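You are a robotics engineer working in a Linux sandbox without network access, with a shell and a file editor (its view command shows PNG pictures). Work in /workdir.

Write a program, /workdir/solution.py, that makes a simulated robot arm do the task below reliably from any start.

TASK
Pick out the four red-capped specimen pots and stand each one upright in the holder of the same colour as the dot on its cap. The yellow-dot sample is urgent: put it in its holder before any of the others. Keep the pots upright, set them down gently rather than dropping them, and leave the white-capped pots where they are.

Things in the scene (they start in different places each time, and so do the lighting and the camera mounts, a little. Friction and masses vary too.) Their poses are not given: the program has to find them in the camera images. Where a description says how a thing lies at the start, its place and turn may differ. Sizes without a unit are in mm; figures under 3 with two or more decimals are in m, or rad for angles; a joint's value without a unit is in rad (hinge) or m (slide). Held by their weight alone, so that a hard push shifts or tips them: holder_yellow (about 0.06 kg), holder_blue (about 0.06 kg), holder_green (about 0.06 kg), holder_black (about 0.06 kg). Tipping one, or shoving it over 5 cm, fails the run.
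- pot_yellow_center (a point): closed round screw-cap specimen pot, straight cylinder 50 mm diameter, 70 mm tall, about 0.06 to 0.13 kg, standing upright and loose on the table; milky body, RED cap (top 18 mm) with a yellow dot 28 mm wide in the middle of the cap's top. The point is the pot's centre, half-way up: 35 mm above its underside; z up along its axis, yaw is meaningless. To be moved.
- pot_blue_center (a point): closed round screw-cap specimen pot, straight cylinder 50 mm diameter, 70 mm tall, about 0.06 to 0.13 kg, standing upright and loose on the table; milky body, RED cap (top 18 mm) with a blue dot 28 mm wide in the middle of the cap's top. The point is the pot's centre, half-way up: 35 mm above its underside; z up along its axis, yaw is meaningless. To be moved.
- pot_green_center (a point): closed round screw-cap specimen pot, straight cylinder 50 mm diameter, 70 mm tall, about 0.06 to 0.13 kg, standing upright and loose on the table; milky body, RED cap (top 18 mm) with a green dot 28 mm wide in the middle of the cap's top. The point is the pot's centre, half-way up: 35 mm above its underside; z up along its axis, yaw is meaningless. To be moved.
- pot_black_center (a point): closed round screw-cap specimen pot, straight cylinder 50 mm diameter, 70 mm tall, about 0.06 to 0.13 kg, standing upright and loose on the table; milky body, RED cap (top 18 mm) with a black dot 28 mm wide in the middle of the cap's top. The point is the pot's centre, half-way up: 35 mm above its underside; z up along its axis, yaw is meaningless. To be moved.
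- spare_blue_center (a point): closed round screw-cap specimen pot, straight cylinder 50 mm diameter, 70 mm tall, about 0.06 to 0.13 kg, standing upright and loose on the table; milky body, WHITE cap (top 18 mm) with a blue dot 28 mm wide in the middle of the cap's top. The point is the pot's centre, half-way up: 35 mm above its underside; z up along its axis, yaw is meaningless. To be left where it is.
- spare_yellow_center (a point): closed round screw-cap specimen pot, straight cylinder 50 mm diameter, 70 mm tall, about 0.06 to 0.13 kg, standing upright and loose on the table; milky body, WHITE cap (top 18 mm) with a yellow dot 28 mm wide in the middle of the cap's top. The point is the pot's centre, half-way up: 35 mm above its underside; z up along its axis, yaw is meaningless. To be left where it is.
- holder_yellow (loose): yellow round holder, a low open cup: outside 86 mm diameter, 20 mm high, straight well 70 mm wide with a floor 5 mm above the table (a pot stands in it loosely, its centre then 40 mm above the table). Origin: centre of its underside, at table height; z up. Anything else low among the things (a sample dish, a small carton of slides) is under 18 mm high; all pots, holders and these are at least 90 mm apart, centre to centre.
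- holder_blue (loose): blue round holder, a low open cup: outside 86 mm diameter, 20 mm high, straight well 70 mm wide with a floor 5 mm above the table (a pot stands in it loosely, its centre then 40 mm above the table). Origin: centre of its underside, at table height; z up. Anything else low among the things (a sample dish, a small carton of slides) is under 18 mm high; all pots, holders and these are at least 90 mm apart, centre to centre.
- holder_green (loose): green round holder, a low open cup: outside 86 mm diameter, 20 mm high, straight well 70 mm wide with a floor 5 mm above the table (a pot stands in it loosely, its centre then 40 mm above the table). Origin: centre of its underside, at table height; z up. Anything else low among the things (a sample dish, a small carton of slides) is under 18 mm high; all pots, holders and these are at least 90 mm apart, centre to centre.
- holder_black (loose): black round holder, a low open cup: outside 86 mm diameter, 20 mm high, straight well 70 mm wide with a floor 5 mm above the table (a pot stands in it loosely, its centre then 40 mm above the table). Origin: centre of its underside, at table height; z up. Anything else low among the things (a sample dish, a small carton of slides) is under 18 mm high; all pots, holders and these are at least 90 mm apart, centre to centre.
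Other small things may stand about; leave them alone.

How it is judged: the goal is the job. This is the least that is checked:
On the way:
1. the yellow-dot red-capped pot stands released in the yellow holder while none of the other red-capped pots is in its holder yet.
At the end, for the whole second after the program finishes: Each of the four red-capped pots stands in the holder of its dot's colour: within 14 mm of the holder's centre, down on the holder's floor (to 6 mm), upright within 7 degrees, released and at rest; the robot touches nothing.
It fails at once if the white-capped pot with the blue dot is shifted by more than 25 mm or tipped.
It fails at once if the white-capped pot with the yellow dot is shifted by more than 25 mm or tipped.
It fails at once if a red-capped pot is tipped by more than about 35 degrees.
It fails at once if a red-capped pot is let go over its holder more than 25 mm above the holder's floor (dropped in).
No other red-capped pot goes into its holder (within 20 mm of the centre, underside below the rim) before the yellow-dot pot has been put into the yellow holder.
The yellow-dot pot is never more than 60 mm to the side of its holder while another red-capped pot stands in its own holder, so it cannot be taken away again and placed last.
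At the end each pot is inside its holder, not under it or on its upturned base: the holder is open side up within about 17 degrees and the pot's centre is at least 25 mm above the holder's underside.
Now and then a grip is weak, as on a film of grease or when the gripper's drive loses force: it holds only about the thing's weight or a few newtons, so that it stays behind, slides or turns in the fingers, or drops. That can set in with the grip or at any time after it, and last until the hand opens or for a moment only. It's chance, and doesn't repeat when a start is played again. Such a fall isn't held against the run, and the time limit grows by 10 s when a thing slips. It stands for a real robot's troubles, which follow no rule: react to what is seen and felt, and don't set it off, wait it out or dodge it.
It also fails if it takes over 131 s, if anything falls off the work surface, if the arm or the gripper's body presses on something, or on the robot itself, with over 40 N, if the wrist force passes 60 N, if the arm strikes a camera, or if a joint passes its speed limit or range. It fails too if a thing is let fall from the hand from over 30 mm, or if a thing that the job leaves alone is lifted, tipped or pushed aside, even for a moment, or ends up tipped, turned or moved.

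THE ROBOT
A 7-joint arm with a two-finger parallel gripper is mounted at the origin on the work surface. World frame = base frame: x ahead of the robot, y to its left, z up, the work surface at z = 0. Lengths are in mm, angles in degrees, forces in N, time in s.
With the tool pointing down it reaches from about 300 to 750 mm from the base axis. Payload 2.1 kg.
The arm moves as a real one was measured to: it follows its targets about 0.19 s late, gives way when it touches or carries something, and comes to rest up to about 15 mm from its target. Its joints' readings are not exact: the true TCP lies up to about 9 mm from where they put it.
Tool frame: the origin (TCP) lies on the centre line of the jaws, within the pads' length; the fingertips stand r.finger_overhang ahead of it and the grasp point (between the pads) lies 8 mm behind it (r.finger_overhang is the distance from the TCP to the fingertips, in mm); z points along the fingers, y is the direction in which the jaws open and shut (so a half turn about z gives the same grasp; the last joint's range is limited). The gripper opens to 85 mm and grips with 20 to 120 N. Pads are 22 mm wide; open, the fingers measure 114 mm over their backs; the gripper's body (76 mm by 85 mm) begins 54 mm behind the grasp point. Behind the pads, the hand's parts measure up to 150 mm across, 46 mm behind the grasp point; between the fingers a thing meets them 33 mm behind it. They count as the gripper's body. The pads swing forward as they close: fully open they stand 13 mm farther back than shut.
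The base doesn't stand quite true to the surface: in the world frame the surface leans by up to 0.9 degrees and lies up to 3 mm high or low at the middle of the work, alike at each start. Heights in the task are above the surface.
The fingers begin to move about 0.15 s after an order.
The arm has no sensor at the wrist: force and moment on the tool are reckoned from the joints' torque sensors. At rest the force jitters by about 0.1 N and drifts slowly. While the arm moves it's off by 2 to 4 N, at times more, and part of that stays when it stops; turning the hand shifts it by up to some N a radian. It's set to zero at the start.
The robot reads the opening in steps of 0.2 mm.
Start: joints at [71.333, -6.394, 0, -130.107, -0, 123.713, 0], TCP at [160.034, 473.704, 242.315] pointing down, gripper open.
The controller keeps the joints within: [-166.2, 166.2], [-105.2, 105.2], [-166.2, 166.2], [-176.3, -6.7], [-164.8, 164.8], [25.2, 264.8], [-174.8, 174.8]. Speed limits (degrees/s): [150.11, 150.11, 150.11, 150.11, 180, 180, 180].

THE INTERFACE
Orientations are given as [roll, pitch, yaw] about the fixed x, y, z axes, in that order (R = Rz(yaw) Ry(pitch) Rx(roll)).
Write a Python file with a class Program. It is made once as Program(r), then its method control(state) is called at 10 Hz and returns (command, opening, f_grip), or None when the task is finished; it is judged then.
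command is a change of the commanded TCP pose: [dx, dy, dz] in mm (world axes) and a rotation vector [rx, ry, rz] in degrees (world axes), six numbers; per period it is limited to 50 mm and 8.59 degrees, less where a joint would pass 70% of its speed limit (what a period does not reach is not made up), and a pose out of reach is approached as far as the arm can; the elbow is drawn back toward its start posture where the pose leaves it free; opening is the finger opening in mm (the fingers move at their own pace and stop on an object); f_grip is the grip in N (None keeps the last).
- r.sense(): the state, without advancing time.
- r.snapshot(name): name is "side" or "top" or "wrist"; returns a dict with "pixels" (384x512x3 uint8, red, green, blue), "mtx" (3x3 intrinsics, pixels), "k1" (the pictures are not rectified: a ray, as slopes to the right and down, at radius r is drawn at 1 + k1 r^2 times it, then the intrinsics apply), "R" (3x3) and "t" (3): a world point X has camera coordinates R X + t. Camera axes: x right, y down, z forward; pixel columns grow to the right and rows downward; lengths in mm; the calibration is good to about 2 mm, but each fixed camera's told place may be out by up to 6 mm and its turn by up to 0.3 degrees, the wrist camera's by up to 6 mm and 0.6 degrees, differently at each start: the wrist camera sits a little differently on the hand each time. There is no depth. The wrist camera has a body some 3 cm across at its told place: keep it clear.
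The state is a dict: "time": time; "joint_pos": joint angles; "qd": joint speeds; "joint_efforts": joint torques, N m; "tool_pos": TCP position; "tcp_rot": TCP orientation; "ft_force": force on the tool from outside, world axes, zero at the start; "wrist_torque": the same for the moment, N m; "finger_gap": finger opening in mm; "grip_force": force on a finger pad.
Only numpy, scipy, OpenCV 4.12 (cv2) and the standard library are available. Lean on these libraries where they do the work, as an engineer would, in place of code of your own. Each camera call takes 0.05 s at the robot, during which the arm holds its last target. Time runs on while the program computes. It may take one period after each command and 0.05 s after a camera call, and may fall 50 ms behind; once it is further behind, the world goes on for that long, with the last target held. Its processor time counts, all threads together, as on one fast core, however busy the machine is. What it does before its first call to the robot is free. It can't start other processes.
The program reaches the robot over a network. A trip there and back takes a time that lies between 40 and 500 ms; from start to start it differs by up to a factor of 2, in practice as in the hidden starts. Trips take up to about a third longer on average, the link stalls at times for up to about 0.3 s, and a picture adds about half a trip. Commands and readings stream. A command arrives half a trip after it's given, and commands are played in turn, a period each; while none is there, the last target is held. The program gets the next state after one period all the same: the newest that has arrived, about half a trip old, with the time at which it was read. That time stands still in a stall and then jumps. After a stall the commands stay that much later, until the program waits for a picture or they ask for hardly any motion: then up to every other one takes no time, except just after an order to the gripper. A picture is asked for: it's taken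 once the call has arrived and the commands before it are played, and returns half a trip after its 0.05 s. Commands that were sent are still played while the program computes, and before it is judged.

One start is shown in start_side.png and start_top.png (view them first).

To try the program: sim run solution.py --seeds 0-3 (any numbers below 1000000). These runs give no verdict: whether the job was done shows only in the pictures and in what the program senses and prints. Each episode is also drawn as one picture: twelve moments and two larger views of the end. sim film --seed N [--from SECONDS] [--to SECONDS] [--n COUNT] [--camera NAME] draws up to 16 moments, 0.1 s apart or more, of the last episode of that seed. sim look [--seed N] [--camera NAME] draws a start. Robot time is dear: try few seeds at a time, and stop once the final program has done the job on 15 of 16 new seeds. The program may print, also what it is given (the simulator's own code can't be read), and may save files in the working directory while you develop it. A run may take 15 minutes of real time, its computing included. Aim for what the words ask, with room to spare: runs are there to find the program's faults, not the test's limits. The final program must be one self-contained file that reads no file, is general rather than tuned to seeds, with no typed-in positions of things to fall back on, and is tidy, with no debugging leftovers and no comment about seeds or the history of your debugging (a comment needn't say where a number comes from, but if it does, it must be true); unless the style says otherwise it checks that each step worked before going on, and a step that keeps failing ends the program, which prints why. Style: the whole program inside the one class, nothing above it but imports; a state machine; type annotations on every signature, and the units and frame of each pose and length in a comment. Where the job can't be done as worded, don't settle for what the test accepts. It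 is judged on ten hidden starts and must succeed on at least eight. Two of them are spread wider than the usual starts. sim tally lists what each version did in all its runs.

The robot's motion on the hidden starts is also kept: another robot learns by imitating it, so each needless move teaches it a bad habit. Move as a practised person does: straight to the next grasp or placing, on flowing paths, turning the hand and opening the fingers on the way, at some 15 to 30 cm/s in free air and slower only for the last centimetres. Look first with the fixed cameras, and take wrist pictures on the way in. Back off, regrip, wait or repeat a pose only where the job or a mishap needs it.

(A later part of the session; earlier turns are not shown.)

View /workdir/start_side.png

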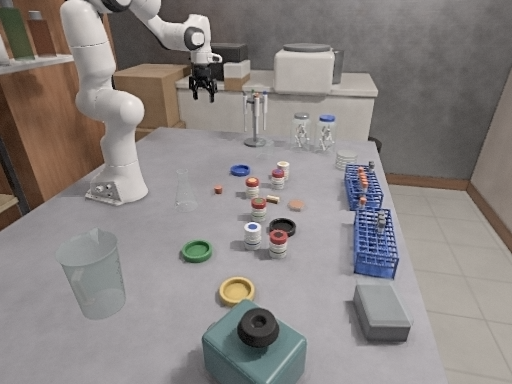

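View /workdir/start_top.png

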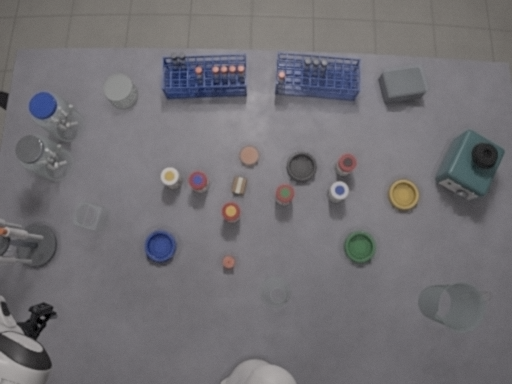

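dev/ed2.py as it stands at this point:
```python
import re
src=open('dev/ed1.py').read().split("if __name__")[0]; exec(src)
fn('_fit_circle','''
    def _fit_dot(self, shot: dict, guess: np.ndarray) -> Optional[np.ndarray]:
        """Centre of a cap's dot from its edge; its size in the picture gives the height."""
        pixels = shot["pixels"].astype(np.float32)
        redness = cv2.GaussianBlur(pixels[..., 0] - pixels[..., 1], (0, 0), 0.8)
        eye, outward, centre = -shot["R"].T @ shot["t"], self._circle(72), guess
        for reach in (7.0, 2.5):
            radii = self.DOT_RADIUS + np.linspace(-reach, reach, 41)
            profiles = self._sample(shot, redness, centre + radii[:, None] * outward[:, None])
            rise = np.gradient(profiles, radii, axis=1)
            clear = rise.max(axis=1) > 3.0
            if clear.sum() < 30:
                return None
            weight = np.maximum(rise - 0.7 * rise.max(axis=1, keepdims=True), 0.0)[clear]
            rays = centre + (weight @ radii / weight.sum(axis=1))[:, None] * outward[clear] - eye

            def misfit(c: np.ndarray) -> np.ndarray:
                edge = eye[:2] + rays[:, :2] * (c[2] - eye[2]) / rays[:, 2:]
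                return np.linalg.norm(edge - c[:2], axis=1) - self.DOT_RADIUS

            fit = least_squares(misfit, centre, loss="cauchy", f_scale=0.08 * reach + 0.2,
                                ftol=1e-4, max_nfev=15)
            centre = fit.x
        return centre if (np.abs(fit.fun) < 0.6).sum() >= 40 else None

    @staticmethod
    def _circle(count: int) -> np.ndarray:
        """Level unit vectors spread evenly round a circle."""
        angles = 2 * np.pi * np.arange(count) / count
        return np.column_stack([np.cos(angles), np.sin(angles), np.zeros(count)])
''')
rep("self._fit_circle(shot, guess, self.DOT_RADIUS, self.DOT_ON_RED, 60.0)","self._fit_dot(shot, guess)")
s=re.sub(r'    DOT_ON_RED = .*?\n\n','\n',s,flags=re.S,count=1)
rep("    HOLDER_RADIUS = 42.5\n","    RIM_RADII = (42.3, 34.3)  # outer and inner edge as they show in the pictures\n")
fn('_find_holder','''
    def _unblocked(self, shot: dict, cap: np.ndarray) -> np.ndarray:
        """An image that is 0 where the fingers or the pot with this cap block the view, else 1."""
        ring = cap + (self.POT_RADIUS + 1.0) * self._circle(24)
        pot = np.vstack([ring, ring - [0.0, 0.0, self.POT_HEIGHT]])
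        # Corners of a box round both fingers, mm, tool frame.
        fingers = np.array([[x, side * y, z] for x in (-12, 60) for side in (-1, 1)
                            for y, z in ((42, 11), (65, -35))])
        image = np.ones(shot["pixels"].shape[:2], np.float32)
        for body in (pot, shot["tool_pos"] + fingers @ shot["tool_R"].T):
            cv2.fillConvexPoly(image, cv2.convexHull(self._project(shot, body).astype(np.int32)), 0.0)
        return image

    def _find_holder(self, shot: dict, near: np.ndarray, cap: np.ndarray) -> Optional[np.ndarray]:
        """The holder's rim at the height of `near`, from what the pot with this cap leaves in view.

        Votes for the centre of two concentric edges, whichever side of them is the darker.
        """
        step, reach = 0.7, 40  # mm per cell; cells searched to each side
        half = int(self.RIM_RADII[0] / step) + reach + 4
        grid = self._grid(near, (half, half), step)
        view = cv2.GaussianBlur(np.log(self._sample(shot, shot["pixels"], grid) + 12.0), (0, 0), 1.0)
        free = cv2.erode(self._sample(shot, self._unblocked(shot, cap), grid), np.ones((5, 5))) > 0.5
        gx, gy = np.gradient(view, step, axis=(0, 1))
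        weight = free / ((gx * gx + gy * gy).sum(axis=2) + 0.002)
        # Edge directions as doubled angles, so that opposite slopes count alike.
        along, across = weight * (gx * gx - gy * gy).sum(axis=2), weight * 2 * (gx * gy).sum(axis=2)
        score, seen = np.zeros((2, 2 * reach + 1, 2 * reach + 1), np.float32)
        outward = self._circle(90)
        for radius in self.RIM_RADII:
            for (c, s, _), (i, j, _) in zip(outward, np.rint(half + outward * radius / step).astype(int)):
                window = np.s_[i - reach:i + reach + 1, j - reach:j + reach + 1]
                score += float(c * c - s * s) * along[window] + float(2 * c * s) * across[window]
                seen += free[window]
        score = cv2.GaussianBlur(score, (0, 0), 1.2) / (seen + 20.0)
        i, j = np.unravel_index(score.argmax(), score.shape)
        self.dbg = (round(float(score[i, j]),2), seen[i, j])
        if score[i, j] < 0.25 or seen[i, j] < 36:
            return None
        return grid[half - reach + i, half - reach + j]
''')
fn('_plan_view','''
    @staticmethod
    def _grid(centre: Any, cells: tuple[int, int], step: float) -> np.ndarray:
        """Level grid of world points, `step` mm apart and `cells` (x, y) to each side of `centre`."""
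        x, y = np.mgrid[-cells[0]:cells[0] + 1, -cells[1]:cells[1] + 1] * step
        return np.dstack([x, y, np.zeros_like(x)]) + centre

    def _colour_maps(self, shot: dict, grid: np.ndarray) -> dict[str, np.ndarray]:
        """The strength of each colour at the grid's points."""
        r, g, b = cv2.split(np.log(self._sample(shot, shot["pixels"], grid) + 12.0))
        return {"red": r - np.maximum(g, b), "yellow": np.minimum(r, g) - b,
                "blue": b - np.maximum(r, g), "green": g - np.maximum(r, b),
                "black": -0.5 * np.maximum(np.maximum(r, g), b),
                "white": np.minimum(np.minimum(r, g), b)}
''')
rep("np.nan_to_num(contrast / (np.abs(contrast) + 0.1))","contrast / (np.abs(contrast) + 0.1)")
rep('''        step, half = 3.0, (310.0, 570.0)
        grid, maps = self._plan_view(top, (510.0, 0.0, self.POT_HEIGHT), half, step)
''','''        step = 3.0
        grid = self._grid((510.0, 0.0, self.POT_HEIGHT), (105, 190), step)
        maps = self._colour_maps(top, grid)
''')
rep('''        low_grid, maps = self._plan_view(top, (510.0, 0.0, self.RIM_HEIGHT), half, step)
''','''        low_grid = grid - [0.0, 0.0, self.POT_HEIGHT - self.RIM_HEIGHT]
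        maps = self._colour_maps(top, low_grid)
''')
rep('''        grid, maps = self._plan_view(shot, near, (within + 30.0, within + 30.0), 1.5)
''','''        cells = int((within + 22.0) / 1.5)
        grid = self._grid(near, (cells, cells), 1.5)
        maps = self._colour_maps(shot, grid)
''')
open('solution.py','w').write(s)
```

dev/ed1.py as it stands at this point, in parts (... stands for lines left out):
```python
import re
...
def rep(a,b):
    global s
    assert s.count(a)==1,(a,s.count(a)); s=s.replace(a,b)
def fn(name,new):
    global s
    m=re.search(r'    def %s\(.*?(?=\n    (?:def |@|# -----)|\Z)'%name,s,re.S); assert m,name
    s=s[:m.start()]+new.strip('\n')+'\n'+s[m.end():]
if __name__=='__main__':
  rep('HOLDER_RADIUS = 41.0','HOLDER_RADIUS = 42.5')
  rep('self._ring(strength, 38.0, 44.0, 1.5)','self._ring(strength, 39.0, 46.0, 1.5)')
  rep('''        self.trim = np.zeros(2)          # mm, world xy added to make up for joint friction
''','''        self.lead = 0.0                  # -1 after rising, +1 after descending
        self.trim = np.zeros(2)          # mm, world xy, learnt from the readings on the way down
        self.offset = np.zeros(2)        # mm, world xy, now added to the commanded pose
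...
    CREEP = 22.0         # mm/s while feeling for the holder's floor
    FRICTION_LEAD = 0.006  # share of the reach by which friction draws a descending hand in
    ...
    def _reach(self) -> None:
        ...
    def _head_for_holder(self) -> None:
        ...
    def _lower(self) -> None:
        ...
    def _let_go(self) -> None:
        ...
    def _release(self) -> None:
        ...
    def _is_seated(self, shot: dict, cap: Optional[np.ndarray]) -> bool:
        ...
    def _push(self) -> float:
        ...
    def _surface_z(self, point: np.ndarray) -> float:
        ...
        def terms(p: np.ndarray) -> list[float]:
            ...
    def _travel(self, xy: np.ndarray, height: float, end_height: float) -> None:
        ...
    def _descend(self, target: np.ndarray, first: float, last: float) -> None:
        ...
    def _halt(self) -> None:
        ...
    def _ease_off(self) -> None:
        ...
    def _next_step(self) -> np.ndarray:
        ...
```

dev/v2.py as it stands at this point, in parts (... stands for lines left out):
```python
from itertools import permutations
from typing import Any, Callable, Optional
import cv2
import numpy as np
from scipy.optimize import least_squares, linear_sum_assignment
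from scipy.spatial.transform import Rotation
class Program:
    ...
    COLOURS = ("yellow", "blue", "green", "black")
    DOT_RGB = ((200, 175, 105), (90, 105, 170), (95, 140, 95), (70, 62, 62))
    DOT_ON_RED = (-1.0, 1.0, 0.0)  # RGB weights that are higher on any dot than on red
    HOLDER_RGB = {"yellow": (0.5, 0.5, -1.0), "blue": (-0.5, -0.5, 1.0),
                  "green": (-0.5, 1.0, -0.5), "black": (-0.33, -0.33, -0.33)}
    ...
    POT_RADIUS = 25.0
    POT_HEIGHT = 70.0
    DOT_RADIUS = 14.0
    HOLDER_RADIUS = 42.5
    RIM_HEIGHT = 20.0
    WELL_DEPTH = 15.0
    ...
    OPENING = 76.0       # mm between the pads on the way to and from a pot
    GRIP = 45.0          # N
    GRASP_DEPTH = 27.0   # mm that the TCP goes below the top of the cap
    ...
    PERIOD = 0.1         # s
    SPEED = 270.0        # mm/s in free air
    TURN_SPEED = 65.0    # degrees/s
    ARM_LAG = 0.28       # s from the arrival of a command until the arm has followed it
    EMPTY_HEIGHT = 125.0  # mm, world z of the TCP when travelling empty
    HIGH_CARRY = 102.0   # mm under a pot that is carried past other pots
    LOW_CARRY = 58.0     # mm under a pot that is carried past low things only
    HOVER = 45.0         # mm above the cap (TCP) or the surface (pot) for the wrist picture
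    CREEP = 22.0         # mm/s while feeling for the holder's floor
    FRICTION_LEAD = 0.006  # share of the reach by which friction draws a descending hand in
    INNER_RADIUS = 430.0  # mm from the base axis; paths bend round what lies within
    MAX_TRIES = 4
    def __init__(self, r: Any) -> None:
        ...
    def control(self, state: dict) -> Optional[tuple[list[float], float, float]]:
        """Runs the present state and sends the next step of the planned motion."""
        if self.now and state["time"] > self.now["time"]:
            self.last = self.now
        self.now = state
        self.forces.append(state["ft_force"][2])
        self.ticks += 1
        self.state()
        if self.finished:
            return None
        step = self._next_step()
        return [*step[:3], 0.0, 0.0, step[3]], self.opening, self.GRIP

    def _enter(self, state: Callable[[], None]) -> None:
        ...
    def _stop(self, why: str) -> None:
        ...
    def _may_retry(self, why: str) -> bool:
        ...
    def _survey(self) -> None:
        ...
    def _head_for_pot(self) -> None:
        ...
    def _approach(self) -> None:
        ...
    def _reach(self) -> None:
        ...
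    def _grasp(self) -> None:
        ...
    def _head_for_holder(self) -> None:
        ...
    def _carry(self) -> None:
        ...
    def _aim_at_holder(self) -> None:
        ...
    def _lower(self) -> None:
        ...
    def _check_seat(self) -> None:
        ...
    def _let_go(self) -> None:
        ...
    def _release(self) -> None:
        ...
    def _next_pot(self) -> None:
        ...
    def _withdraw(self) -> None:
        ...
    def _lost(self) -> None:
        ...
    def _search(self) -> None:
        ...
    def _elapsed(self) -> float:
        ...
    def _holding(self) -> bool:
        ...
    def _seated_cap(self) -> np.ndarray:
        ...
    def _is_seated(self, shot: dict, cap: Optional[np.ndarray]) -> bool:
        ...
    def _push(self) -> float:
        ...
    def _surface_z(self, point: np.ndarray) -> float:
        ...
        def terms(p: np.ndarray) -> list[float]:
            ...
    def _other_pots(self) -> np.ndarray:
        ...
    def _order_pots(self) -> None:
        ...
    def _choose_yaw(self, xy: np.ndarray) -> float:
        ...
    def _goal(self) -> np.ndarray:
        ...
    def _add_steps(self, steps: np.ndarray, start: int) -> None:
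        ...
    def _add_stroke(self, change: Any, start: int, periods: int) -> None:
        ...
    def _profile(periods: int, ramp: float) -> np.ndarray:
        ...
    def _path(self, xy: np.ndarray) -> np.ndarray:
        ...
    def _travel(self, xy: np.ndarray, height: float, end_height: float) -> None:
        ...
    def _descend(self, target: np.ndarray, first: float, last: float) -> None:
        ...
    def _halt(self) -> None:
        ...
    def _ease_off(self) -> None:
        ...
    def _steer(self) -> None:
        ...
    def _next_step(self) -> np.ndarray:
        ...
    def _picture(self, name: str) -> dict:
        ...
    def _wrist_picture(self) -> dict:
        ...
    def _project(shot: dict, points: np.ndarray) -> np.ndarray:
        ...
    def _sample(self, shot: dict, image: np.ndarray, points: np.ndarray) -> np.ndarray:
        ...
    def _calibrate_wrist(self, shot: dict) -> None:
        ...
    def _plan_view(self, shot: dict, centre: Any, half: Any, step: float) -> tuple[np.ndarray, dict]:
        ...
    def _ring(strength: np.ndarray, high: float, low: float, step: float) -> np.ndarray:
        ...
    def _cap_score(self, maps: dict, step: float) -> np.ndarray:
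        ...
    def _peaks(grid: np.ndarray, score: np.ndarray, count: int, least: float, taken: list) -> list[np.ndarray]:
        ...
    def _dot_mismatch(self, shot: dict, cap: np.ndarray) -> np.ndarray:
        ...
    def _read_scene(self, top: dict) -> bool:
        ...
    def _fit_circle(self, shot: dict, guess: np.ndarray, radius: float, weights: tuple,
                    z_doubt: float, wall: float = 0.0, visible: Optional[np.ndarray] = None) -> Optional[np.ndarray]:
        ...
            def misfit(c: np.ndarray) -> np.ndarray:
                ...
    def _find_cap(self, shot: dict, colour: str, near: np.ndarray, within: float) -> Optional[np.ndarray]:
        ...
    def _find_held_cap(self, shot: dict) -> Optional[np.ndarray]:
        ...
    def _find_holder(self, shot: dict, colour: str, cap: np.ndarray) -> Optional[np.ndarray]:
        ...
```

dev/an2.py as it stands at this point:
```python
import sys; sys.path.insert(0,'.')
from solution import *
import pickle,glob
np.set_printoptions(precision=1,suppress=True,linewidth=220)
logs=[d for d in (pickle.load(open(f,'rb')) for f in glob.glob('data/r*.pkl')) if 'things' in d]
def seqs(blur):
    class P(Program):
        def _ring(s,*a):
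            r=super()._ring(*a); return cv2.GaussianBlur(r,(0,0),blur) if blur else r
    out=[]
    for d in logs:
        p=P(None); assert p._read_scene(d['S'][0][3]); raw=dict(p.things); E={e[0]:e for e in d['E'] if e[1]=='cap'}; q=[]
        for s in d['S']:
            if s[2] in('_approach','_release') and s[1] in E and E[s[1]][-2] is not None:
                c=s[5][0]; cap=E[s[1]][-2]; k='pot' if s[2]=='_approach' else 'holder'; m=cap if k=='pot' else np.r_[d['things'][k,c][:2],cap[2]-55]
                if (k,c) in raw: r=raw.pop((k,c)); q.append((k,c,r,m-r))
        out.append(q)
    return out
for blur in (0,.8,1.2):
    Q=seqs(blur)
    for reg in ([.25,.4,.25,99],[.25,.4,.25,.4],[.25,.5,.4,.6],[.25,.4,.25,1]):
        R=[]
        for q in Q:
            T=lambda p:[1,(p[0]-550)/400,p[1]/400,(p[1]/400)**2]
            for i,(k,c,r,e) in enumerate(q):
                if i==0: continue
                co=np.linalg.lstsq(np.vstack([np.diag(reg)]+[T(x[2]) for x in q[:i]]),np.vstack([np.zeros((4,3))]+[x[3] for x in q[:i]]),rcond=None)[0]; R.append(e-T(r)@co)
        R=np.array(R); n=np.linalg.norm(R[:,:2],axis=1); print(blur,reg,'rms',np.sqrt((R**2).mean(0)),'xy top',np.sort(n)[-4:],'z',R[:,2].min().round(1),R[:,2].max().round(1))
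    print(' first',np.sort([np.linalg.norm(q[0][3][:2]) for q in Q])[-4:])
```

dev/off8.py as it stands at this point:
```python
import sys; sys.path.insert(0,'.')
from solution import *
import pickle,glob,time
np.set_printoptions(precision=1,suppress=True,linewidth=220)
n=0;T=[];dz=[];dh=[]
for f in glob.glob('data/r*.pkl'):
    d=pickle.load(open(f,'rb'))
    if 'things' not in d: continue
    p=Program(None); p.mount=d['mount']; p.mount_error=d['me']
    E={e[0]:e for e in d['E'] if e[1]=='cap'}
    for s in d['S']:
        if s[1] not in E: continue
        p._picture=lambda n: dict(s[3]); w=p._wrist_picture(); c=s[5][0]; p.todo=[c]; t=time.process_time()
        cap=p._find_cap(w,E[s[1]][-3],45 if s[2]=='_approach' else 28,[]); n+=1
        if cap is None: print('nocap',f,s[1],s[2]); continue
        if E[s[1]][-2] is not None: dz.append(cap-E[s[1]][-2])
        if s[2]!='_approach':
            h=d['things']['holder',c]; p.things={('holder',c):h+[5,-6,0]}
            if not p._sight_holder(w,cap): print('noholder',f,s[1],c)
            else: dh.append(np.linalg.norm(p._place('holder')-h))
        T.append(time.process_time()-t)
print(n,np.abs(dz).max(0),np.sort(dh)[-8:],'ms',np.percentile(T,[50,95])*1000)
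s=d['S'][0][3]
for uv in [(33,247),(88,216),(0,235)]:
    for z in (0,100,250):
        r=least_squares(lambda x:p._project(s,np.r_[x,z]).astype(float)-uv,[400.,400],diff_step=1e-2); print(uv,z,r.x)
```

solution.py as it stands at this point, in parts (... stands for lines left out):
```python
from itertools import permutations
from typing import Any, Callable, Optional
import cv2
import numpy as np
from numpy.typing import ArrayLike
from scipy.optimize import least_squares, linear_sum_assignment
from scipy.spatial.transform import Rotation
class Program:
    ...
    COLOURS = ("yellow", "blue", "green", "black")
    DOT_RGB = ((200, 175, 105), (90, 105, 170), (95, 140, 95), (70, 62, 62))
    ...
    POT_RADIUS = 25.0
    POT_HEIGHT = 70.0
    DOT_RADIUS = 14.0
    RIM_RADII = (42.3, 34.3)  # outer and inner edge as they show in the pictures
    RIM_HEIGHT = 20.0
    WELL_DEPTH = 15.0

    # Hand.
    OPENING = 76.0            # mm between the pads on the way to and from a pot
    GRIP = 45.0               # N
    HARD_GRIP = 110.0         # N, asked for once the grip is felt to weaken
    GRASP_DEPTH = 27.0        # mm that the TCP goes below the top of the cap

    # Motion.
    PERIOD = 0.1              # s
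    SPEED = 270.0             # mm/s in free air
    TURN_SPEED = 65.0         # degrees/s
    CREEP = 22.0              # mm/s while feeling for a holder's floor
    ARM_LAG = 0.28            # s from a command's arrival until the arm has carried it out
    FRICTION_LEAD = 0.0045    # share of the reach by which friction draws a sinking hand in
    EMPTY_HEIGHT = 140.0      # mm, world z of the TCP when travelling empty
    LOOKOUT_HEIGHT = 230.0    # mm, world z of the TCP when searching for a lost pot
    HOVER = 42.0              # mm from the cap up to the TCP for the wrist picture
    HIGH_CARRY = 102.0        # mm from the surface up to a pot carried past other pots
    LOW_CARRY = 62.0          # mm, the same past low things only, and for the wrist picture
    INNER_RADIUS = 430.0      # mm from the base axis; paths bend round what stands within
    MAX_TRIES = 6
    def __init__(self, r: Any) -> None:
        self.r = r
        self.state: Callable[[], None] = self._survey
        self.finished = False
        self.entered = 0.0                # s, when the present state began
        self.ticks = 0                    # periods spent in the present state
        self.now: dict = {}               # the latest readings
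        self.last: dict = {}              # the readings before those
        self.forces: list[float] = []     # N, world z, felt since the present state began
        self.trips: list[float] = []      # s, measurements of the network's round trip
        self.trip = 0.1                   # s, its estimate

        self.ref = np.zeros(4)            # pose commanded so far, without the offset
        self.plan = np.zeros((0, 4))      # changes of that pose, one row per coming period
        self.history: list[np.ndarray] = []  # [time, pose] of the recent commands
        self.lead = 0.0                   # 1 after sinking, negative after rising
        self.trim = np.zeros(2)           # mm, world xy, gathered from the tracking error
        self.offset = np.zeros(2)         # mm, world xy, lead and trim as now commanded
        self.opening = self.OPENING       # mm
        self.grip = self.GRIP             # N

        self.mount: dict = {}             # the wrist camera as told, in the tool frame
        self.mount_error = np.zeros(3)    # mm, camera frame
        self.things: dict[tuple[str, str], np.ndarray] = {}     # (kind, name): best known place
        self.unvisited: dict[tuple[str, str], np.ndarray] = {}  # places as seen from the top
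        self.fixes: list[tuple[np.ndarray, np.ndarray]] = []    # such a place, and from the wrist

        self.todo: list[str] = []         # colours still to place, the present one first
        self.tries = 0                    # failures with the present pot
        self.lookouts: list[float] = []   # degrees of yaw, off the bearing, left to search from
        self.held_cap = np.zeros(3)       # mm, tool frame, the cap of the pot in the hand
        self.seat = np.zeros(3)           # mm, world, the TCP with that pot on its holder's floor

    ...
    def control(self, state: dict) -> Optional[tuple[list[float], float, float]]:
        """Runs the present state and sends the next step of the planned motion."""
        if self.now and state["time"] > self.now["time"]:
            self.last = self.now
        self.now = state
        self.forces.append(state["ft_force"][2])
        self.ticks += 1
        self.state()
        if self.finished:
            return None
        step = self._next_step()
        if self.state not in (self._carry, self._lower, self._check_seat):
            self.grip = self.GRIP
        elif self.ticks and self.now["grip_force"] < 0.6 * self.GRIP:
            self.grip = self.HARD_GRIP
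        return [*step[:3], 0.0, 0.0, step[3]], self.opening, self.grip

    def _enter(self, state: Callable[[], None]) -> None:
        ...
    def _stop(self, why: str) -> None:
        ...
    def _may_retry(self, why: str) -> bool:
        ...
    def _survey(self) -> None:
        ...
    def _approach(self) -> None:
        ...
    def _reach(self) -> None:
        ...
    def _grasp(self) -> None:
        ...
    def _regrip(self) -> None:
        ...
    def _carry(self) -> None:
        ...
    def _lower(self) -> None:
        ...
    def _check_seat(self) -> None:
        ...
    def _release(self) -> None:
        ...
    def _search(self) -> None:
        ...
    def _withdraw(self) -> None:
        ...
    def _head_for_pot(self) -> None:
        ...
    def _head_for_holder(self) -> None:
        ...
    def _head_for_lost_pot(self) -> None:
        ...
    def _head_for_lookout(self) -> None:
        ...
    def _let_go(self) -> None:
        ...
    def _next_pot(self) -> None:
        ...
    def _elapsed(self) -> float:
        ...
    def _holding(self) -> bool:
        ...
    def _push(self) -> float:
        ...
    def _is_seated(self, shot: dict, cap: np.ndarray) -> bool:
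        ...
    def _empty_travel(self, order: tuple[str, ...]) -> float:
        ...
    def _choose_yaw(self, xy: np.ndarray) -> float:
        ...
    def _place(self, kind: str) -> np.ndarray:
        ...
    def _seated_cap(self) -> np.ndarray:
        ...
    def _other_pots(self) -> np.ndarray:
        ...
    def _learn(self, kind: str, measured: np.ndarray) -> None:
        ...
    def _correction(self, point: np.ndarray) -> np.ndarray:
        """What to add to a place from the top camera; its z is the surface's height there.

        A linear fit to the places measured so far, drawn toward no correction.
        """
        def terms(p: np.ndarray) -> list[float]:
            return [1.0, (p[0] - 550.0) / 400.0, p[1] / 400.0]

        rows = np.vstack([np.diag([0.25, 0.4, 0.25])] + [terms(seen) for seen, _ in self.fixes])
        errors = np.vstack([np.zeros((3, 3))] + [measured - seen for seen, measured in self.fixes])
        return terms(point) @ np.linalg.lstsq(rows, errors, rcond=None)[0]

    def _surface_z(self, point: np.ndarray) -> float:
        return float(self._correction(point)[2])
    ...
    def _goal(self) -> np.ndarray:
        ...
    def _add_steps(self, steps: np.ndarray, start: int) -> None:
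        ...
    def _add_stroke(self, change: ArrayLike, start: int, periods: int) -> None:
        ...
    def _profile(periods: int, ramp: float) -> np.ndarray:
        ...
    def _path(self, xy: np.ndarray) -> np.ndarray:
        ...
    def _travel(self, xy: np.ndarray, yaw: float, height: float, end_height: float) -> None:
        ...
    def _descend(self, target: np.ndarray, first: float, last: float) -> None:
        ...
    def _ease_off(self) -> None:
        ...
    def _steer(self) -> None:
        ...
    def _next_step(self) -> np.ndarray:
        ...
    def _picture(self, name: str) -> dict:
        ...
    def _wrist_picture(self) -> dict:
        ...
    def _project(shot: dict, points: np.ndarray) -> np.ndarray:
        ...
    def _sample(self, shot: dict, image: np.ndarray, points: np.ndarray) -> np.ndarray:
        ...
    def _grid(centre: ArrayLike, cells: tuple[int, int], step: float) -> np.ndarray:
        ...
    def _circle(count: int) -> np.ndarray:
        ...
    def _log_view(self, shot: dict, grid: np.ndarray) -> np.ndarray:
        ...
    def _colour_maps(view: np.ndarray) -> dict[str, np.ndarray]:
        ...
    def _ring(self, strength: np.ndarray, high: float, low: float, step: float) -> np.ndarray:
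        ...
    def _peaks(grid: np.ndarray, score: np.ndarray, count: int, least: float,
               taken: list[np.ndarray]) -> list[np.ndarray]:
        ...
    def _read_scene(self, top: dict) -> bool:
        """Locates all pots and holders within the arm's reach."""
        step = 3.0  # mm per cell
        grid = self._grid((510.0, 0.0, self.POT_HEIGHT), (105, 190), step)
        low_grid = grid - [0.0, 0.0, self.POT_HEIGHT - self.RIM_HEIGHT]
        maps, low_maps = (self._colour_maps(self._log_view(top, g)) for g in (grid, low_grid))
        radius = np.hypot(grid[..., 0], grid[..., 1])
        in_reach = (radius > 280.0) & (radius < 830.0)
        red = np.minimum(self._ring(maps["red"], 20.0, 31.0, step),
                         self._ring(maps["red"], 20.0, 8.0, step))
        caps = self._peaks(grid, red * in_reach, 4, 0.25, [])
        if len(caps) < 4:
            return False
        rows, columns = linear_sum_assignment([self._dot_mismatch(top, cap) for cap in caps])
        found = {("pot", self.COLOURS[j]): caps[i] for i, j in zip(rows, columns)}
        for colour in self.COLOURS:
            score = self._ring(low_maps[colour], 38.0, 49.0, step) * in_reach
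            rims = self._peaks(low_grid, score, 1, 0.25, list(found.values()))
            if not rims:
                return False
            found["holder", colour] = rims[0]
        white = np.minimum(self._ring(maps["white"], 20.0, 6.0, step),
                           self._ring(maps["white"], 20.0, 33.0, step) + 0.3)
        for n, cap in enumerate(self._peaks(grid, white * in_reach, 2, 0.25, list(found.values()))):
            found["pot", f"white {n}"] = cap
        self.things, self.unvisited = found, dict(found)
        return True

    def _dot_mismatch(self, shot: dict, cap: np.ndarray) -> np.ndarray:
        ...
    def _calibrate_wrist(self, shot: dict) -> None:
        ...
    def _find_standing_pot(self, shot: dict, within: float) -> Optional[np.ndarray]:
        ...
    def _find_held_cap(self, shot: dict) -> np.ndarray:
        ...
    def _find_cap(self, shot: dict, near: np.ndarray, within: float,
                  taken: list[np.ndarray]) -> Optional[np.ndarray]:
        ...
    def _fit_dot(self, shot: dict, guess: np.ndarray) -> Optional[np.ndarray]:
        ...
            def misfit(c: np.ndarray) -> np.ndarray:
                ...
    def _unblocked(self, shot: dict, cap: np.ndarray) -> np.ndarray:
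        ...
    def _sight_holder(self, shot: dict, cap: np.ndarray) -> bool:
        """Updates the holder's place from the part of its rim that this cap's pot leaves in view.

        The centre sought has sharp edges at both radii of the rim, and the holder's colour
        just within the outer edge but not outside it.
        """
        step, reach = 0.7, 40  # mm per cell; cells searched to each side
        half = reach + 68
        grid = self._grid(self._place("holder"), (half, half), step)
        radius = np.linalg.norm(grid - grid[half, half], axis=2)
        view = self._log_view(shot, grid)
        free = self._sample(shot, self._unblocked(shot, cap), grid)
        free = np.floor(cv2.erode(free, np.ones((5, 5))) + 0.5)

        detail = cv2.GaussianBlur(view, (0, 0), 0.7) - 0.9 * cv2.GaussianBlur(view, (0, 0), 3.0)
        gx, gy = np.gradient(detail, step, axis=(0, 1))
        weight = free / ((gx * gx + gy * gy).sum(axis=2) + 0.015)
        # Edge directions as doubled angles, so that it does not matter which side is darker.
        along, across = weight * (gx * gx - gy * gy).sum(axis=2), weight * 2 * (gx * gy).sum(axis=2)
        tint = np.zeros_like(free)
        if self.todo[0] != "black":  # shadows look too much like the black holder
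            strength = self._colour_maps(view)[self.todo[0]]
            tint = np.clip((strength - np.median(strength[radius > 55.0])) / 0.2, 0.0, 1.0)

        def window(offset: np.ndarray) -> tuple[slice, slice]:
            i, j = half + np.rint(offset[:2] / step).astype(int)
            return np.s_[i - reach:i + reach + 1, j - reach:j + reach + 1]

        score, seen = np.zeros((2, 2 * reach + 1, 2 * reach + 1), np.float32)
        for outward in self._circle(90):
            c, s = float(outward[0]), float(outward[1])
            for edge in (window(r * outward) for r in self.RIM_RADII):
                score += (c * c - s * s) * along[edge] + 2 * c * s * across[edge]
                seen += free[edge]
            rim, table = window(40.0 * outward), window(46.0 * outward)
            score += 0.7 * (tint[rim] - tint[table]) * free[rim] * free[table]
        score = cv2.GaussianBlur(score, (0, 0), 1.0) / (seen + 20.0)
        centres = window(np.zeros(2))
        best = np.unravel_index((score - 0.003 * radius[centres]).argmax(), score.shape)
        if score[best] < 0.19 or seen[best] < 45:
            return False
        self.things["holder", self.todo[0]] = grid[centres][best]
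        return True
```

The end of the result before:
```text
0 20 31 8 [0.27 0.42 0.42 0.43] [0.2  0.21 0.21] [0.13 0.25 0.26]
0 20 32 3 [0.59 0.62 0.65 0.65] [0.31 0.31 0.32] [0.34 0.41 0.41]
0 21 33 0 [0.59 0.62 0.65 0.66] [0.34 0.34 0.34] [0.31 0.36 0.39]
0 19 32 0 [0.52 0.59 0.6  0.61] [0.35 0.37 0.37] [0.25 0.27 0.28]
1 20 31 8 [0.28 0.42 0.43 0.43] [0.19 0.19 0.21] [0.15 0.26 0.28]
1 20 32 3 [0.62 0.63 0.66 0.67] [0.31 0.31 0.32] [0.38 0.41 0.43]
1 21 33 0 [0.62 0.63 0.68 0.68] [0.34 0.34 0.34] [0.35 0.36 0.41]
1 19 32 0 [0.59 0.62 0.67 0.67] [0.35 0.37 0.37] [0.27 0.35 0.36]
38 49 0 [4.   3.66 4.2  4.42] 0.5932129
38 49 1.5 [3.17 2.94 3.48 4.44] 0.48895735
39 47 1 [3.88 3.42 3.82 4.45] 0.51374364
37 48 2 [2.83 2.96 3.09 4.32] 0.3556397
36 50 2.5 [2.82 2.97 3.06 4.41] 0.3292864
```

```bash
cd /workdir; python3 - <<'E'
exec(open('dev/ed1.py').read().split("if __name__")[0])
rep("    HARD_GRIP = 110.0         # N, asked for once the grip is felt to weaken\n","")
rep("        self.grip = self.GRIP             # N\n","")
rep('''        if self.state not in (self._carry, self._lower, self._check_seat):
            self.grip = self.GRIP
        elif self.ticks and self.now["grip_force"] < 0.6 * self.GRIP:
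            self.grip = self.HARD_GRIP
''','')
rep("self.opening, self.grip","self.opening, self.GRIP")
rep('20.0, 31.0, step','20.0, 32.0, step'); rep('20.0, 8.0, step','20.0, 3.0, step'); rep("4, 0.25, []","4, 0.35, []")
rep('''            score = self._ring(low_maps[colour], 38.0, 49.0, step) * in_reach
            rims = self._peaks(low_grid, score, 1, 0.25,''','''            score = cv2.GaussianBlur(self._ring(low_maps[colour], 37.0, 48.0, step), (0, 0), 1.7)
            rims = self._peaks(low_grid, score * in_reach, 1, 0.2,''')
rep("step, reach = 0.7, 40","step, reach = 0.7, 48")
rep("np.diag([0.25, 0.4, 0.25])","np.diag([0.25, 0.5, 0.3])")
open('solution.py','w').write(s)
E
python3 dev/an3.py | head -8; python3 dev/off8.py | head -5; awk 'length>100' solution.py; wc -l solution.py
```

```text
dot data/looks/t218.png [1186.  917.   -8.  625.]
red true [0.59 0.62 0.65 0.65] false [0.31 0.31 0.31 0.32] gap [0.34 0.41 0.41 0.42]
yellow true [0.56 0.59 0.61 0.63] false [0.28 0.28 0.29 0.31] gap [0.35 0.38 0.38 0.39]
blue true [0.49 0.58 0.59 0.64] false [0.34 0.34 0.34 0.4 ] gap [0.23 0.29 0.33 0.33]
green true [0.5  0.54 0.54 0.54] false [0.28 0.28 0.31 0.34] gap [0.26 0.26 0.27 0.28]
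black true [0.3  0.41 0.42 0.43] false [0.39 0.39 0.4  0.41] gap [0.02 0.09 0.1  0.12]
white true [0.72 0.76 0.76 0.77] false [0.61 0.63 0.63 0.67] gap [0.15 0.18 0.19 0.19]
[[0.75, 0.2], [0.7, 0.16], [0.72, 0.19], [0.61, 0.22], [0.3, 0.28], [0.8, 0.46]]
nocap data/r251ffbb5.pkl 19.85 _approach
nocap data/r251ffbb5.pkl 21.6833 _search
nocap data/r251ffbb5.pkl 23.6 _search
nocap data/r251ffbb5.pkl 25.5833 _search
nocap data/r251ffbb5.pkl 27.6333 _search
753 solution.py
```

```bash
cd /workdir; python3 - <<'E'
exec(open('dev/ed1.py').read().split("if __name__")[0])
rep('''            score = cv2.GaussianBlur(self._ring(low_maps[colour], 37.0, 48.0, step), (0, 0), 1.7)
            rims = self._peaks(low_grid, score * in_reach, 1, 0.2,''','''            score = self._ring(low_maps[colour], 38.0, 49.0, step) * in_reach
            rims = self._peaks(low_grid, score, 1, 0.3,''')
rep('''            found["holder", colour] = rims[0]
''','''            score *= np.abs(low_grid - rims[0]).max(axis=2) < 20.0
            found["holder", colour] = low_grid[score > 0.75 * score.max()].mean(axis=0)
''')
open('solution.py','w').write(s)
E
sed -i 's/for blur in (0,.8,1.2)/for blur in (0,)/; s/\[.25,.4,.25,1\])/[.25,.5,.3,99])/' dev/an2.py
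python3 dev/an3.py | head -7; python3 dev/an2.py; python3 dev/off8.py | grep -v "251ffbb5\|3ac45df8\|2760598b" | head -4; sim run solution.py --seeds 300-307
```

```text
dot data/looks/t218.png [1186.  917.   -8.  625.]
red true [0.59 0.62 0.65 0.65] false [0.31 0.31 0.31 0.32] gap [0.34 0.41 0.41 0.42]
yellow true [0.65 0.67 0.67 0.67] false [0.32 0.32 0.33 0.36] gap [0.35 0.37 0.38 0.39]
blue true [0.65 0.66 0.68 0.69] false [0.37 0.37 0.38 0.45] gap [0.29 0.34 0.34 0.34]
green true [0.55 0.59 0.6  0.6 ] false [0.32 0.34 0.35 0.39] gap [0.27 0.28 0.3  0.31]
black true [0.6  0.61 0.62 0.63] false [0.43 0.44 0.44 0.46] gap [0.23 0.25 0.25 0.25]
white true [0.72 0.76 0.76 0.77] false [0.61 0.63 0.63 0.67] gap [0.15 0.18 0.19 0.19]
0 [0.25, 0.4, 0.25, 99] rms [2.8 3.3 3.4] xy top [10.5 12.9 12.9 13.3] z -12.5 13.3
0 [0.25, 0.4, 0.25, 0.4] rms [2.9 3.2 3.4] xy top [10.9 12.5 13.3 13.3] z -10.2 11.8
0 [0.25, 0.5, 0.4, 0.6] rms [3.  3.2 3.4] xy top [ 9.7  9.9 12.5 13.1] z -10.4 10.1
0 [0.25, 0.5, 0.3, 99] rms [2.8 3.2 3.3] xy top [ 9.9 11.1 12.6 13.4] z -11.0 12.1
 first [17.3 19.9 20.6 20.7]
354 [12.2 85.2  5.5] [ 3.1  3.1  3.2  3.7  3.7  4.2  4.3 11.1] ms [36.  43.3]
(33, 247) 0 [367.2 666.7]
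(33, 247) 100 [362.3 612. ]
(33, 247) 250 [355. 530.]
seed 300: ran (33.9 s, 0.07 s of it while the program computed)
  peaks (forces smoothed over 0.04 s; joint_speed as a share of its limit): {'wrist_N': 8.65, 'joint_speed': 0.36}
  printed:
    All four pots stand in their holders.
seed 301: ran (33.67 s, 0.06 s of it while the program computed)
  peaks (forces smoothed over 0.04 s; joint_speed as a share of its limit): {'wrist_N': 7.74, 'joint_speed': 0.36}
  printed:
    All four pots stand in their holders.
seed 302: ran (37.88 s, 0.06 s of it while the program computed)
  peaks (forces smoothed over 0.04 s; joint_speed as a share of its limit): {'wrist_N': 8.45, 'joint_speed': 0.31}
  printed:
    The green-dot pot: it slipped from the fingers.
    All four pots stand in their holders.
seed 303: ran (32.8 s, 0.06 s of it while the program computed)
  peaks (forces smoothed over 0.04 s; joint_speed as a share of its limit): {'wrist_N': 8.34, 'joint_speed': 0.35}
  printed:
    All four pots stand in their holders.
seed 304: ran (34.23 s, 0.06 s of it while the program computed)
  peaks (forces smoothed over 0.04 s; joint_speed as a share of its limit): {'wrist_N': 9.98, 'joint_speed': 0.41}
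  printed:
    All four pots stand in their holders.
seed 305: ran (33.59 s, 0.07 s of it while the program computed)
  peaks (forces smoothed over 0.04 s; joint_speed as a share of its limit): {'wrist_N': 10.04, 'joint_speed': 0.36}
  printed:
    All four pots stand in their holders.
seed 306: ran (31.72 s)
  peaks (forces smoothed over 0.04 s; joint_speed as a share of its limit): {'wrist_N': 7.94, 'joint_speed': 0.33}
  printed:
    All four pots stand in their holders.
seed 307: ran (35.53 s, 0.05 s of it while the program computed)
  peaks (forces smoothed over 0.04 s; joint_speed as a share of its limit): {'wrist_N': 7.96, 'joint_speed': 0.37}
  printed:
    All four pots stand in their holders.
seed 300 drawn, picture: /workdir/pics/film_45_300.png
seed 301 drawn, picture: /workdir/pics/film_45_301.png
seed 302 drawn, picture: /workdir/pics/film_45_302.png
seed 303 drawn, picture: /workdir/pics/film_45_303.png
seed 304 drawn, picture: /workdir/pics/film_45_304.png
seed 305 drawn, picture: /workdir/pics/film_45_305.png
seed 306 drawn, picture: /workdir/pics/film_45_306.png
seed 307 drawn, picture: /workdir/pics/film_45_307.png
8 run
```

```bash
cd /workdir; sim run solution.py --seeds 308-315 | grep -v drawn; for s in $(seq 300 315); do f=$(sim look --seed $s --camera top | cut -d' ' -f2); mv $f data/looks/e$s.png; done
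python3 - <<'E'
import cv2,glob,numpy as np
for n,rg in enumerate((range(300,308),range(308,316))):
    rows=[]
    for s in rg:
        f=cv2.imread(sorted(glob.glob(f'/workdir/pics/film_*_{s}.png'))[-1]); H=f.shape[0]
        end=f[H-450:,600:]; st=cv2.resize(cv2.imread(f'/workdir/data/looks/e{s}.png'),(600,450))
        side=f[450:675,900:1200]
        rows.append(cv2.putText(np.hstack([st[120:345,110:510],end[120:345,110:510],side[:,70:260]]),str(s),(3,15),0,.5,(0,255,255)))
    cv2.imwrite(f'/workdir/pics/end{n}.png',np.vstack([np.hstack(rows[i:i+2]) for i in range(0,8,2)]))
E
sed -i 's/        if E\[s\[1\]\]\[-2\] is not None: dz.append(cap-E\[s\[1\]\]\[-2\])/        if E[s[1]][-2] is not None and np.abs(cap-E[s[1]][-2]).max()>6: print("capdiff",f,s[1],s[2])\n&/; s/            else: dh.append(\(.*\))$/            else: dh.append(\1); dh[-1]>5 and print("holderdiff",f,s[1],s[2],c)/' dev/off8.py; python3 dev/off8.py | grep diff
```

View /workdir/pics/end0.png

View /workdir/pics/end1.png

```text
seed 308: ran (34.72 s, 0.06 s of it while the program computed)
  peaks (forces smoothed over 0.04 s; joint_speed as a share of its limit): {'wrist_N': 7.3, 'joint_speed': 0.4}
  printed:
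    All four pots stand in their holders.
seed 309: ran (31.67 s, 0.06 s of it while the program computed)
  peaks (forces smoothed over 0.04 s; joint_speed as a share of its limit): {'wrist_N': 8.07, 'joint_speed': 0.4}
  printed:
    All four pots stand in their holders.
seed 310: ran (34.8 s, 0.06 s of it while the program computed)
  peaks (forces smoothed over 0.04 s; joint_speed as a share of its limit): {'wrist_N': 7.87, 'joint_speed': 0.36}
  printed:
    All four pots stand in their holders.
seed 311: ran (31.64 s, 0.06 s of it while the program computed)
  peaks (forces smoothed over 0.04 s; joint_speed as a share of its limit): {'wrist_N': 13.45, 'joint_speed': 0.38}
  printed:
    All four pots stand in their holders.
seed 312: ran (33.94 s, 0.06 s of it while the program computed)
  peaks (forces smoothed over 0.04 s; joint_speed as a share of its limit): {'wrist_N': 8.1, 'joint_speed': 0.33}
  printed:
    All four pots stand in their holders.
seed 313: ran (34.68 s)
  peaks (forces smoothed over 0.04 s; joint_speed as a share of its limit): {'wrist_N': 8.55, 'joint_speed': 0.4}
  printed:
    All four pots stand in their holders.
seed 314: ran (35.72 s, 0.05 s of it while the program computed)
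  peaks (forces smoothed over 0.04 s; joint_speed as a share of its limit): {'wrist_N': 8.71, 'joint_speed': 0.28}
  printed:
    All four pots stand in their holders.
seed 315: ran (34.56 s, 0.06 s of it while the program computed)
  peaks (forces smoothed over 0.04 s; joint_speed as a share of its limit): {'wrist_N': 13.32, 'joint_speed': 0.29}
  printed:
    All four pots stand in their holders.
8 run
capdiff data/r251ffbb5.pkl 5.8333 _search
holderdiff data/r251ffbb5.pkl 5.8333 _search yellow
```

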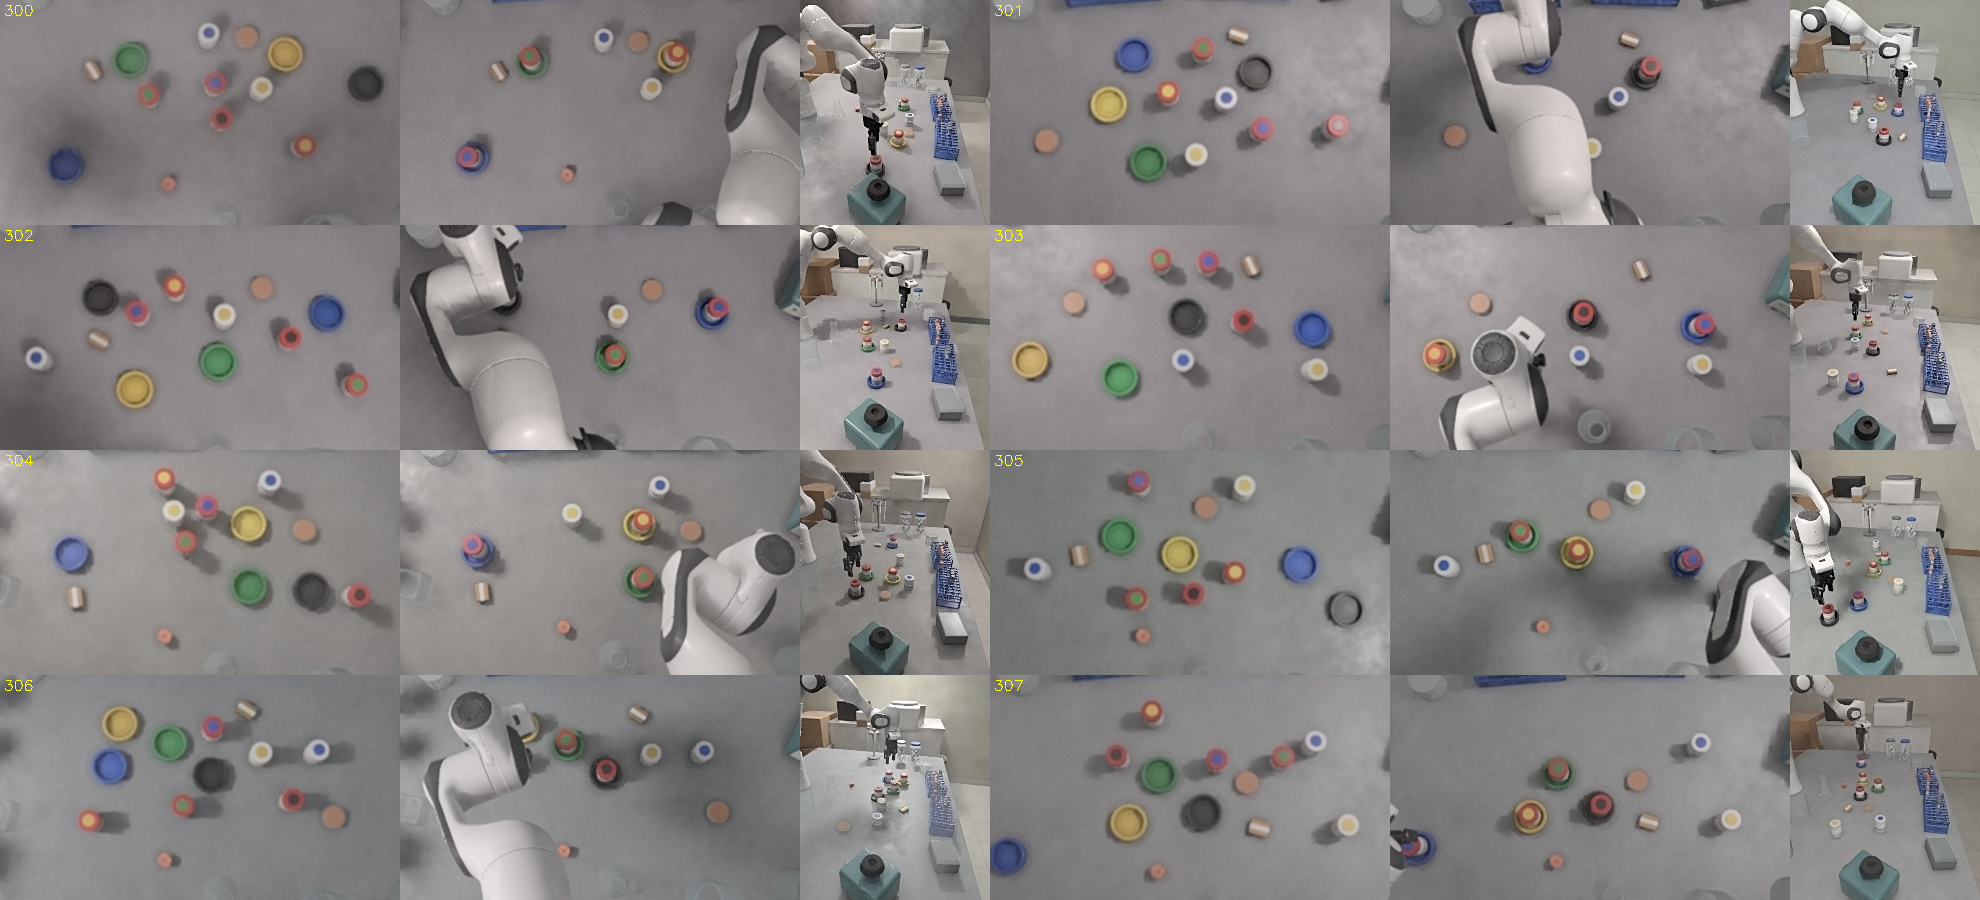

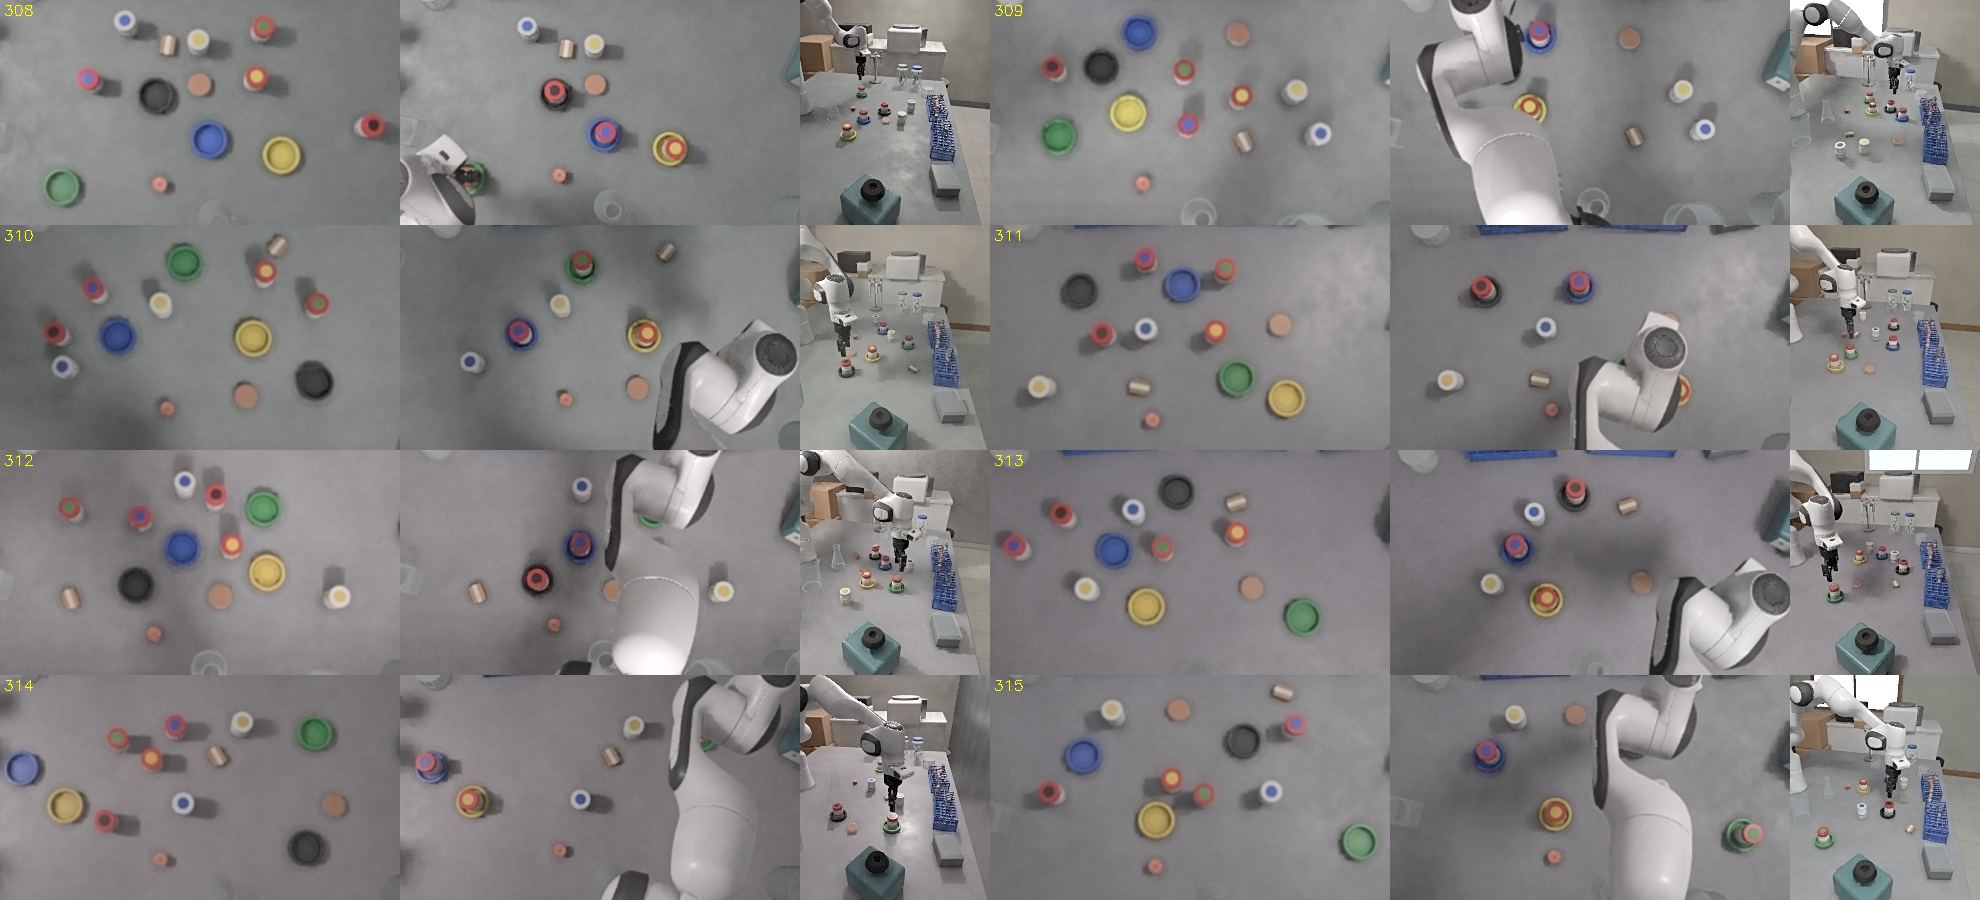

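```bash
cd /workdir; grep -n -i "seed\|dbg\|open(\|lambda\|pickle" solution.py; python3 - <<'E'
import ast
t=ast.parse(open('solution.py').read()); print([type(n).__name__ for n in t.body])
print([f.name for f in ast.walk(t) if isinstance(f,ast.FunctionDef) and (f.returns is None or any(a.annotation is None and a.arg!='self' for a in f.args.args))])
E
sim tally | cut -c1-200 | tail -30
```

```text
['ImportFrom', 'ImportFrom', 'Import', 'Import', 'ImportFrom', 'ImportFrom', 'ImportFrom', 'ClassDef']
[]
version 1, dev/grab.py: 2 runs, on seeds 0-1; peak wrist force 0 N, highest fall 0 mm, largest shift of a thing to be left alone 0 mm
version 2, dev/dyn.py: 1 runs, on seeds 0; peak wrist force 1 N, highest fall 0 mm, largest shift of a thing to be left alone 0 mm
version 3, dev/w.py: 2 runs, on seeds 0-1; peak wrist force 13 N, highest fall 36 mm, largest shift of a thing to be left alone 0 mm
version 4, dev/w.py: 4 runs, on seeds 0-3; peak wrist force 8 N, highest fall 0 mm, largest shift of a thing to be left alone 0 mm
version 5, dev/w.py: 6 runs, on seeds 1,4-8; peak wrist force 8 N, highest fall 0 mm, largest shift of a thing to be left alone 0 mm
version 6, dev/w.py: 8 runs, on seeds 7,9-15; peak wrist force 14 N, highest fall 0 mm, largest shift of a thing to be left alone 0 mm
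version 7, dev/w.py: 3 runs, on seeds 16-18; peak wrist force 15 N, highest fall 6 mm, largest shift of a thing to be left alone 0 mm
version 8, dev/w.py: 3 runs, on seeds 19-21; peak wrist force 8 N, highest fall 72 mm, largest shift of a thing to be left alone 0 mm
version 9, dev/w.py: 8 runs, on seeds 100-107; peak wrist force 13 N, highest fall 0 mm, largest shift of a thing to be left alone 0 mm
version 10, solution.py as it stands: 16 runs, on seeds 300-315; peak wrist force 13 N, highest fall 0 mm, largest shift of a thing to be left alone 0 mm
```

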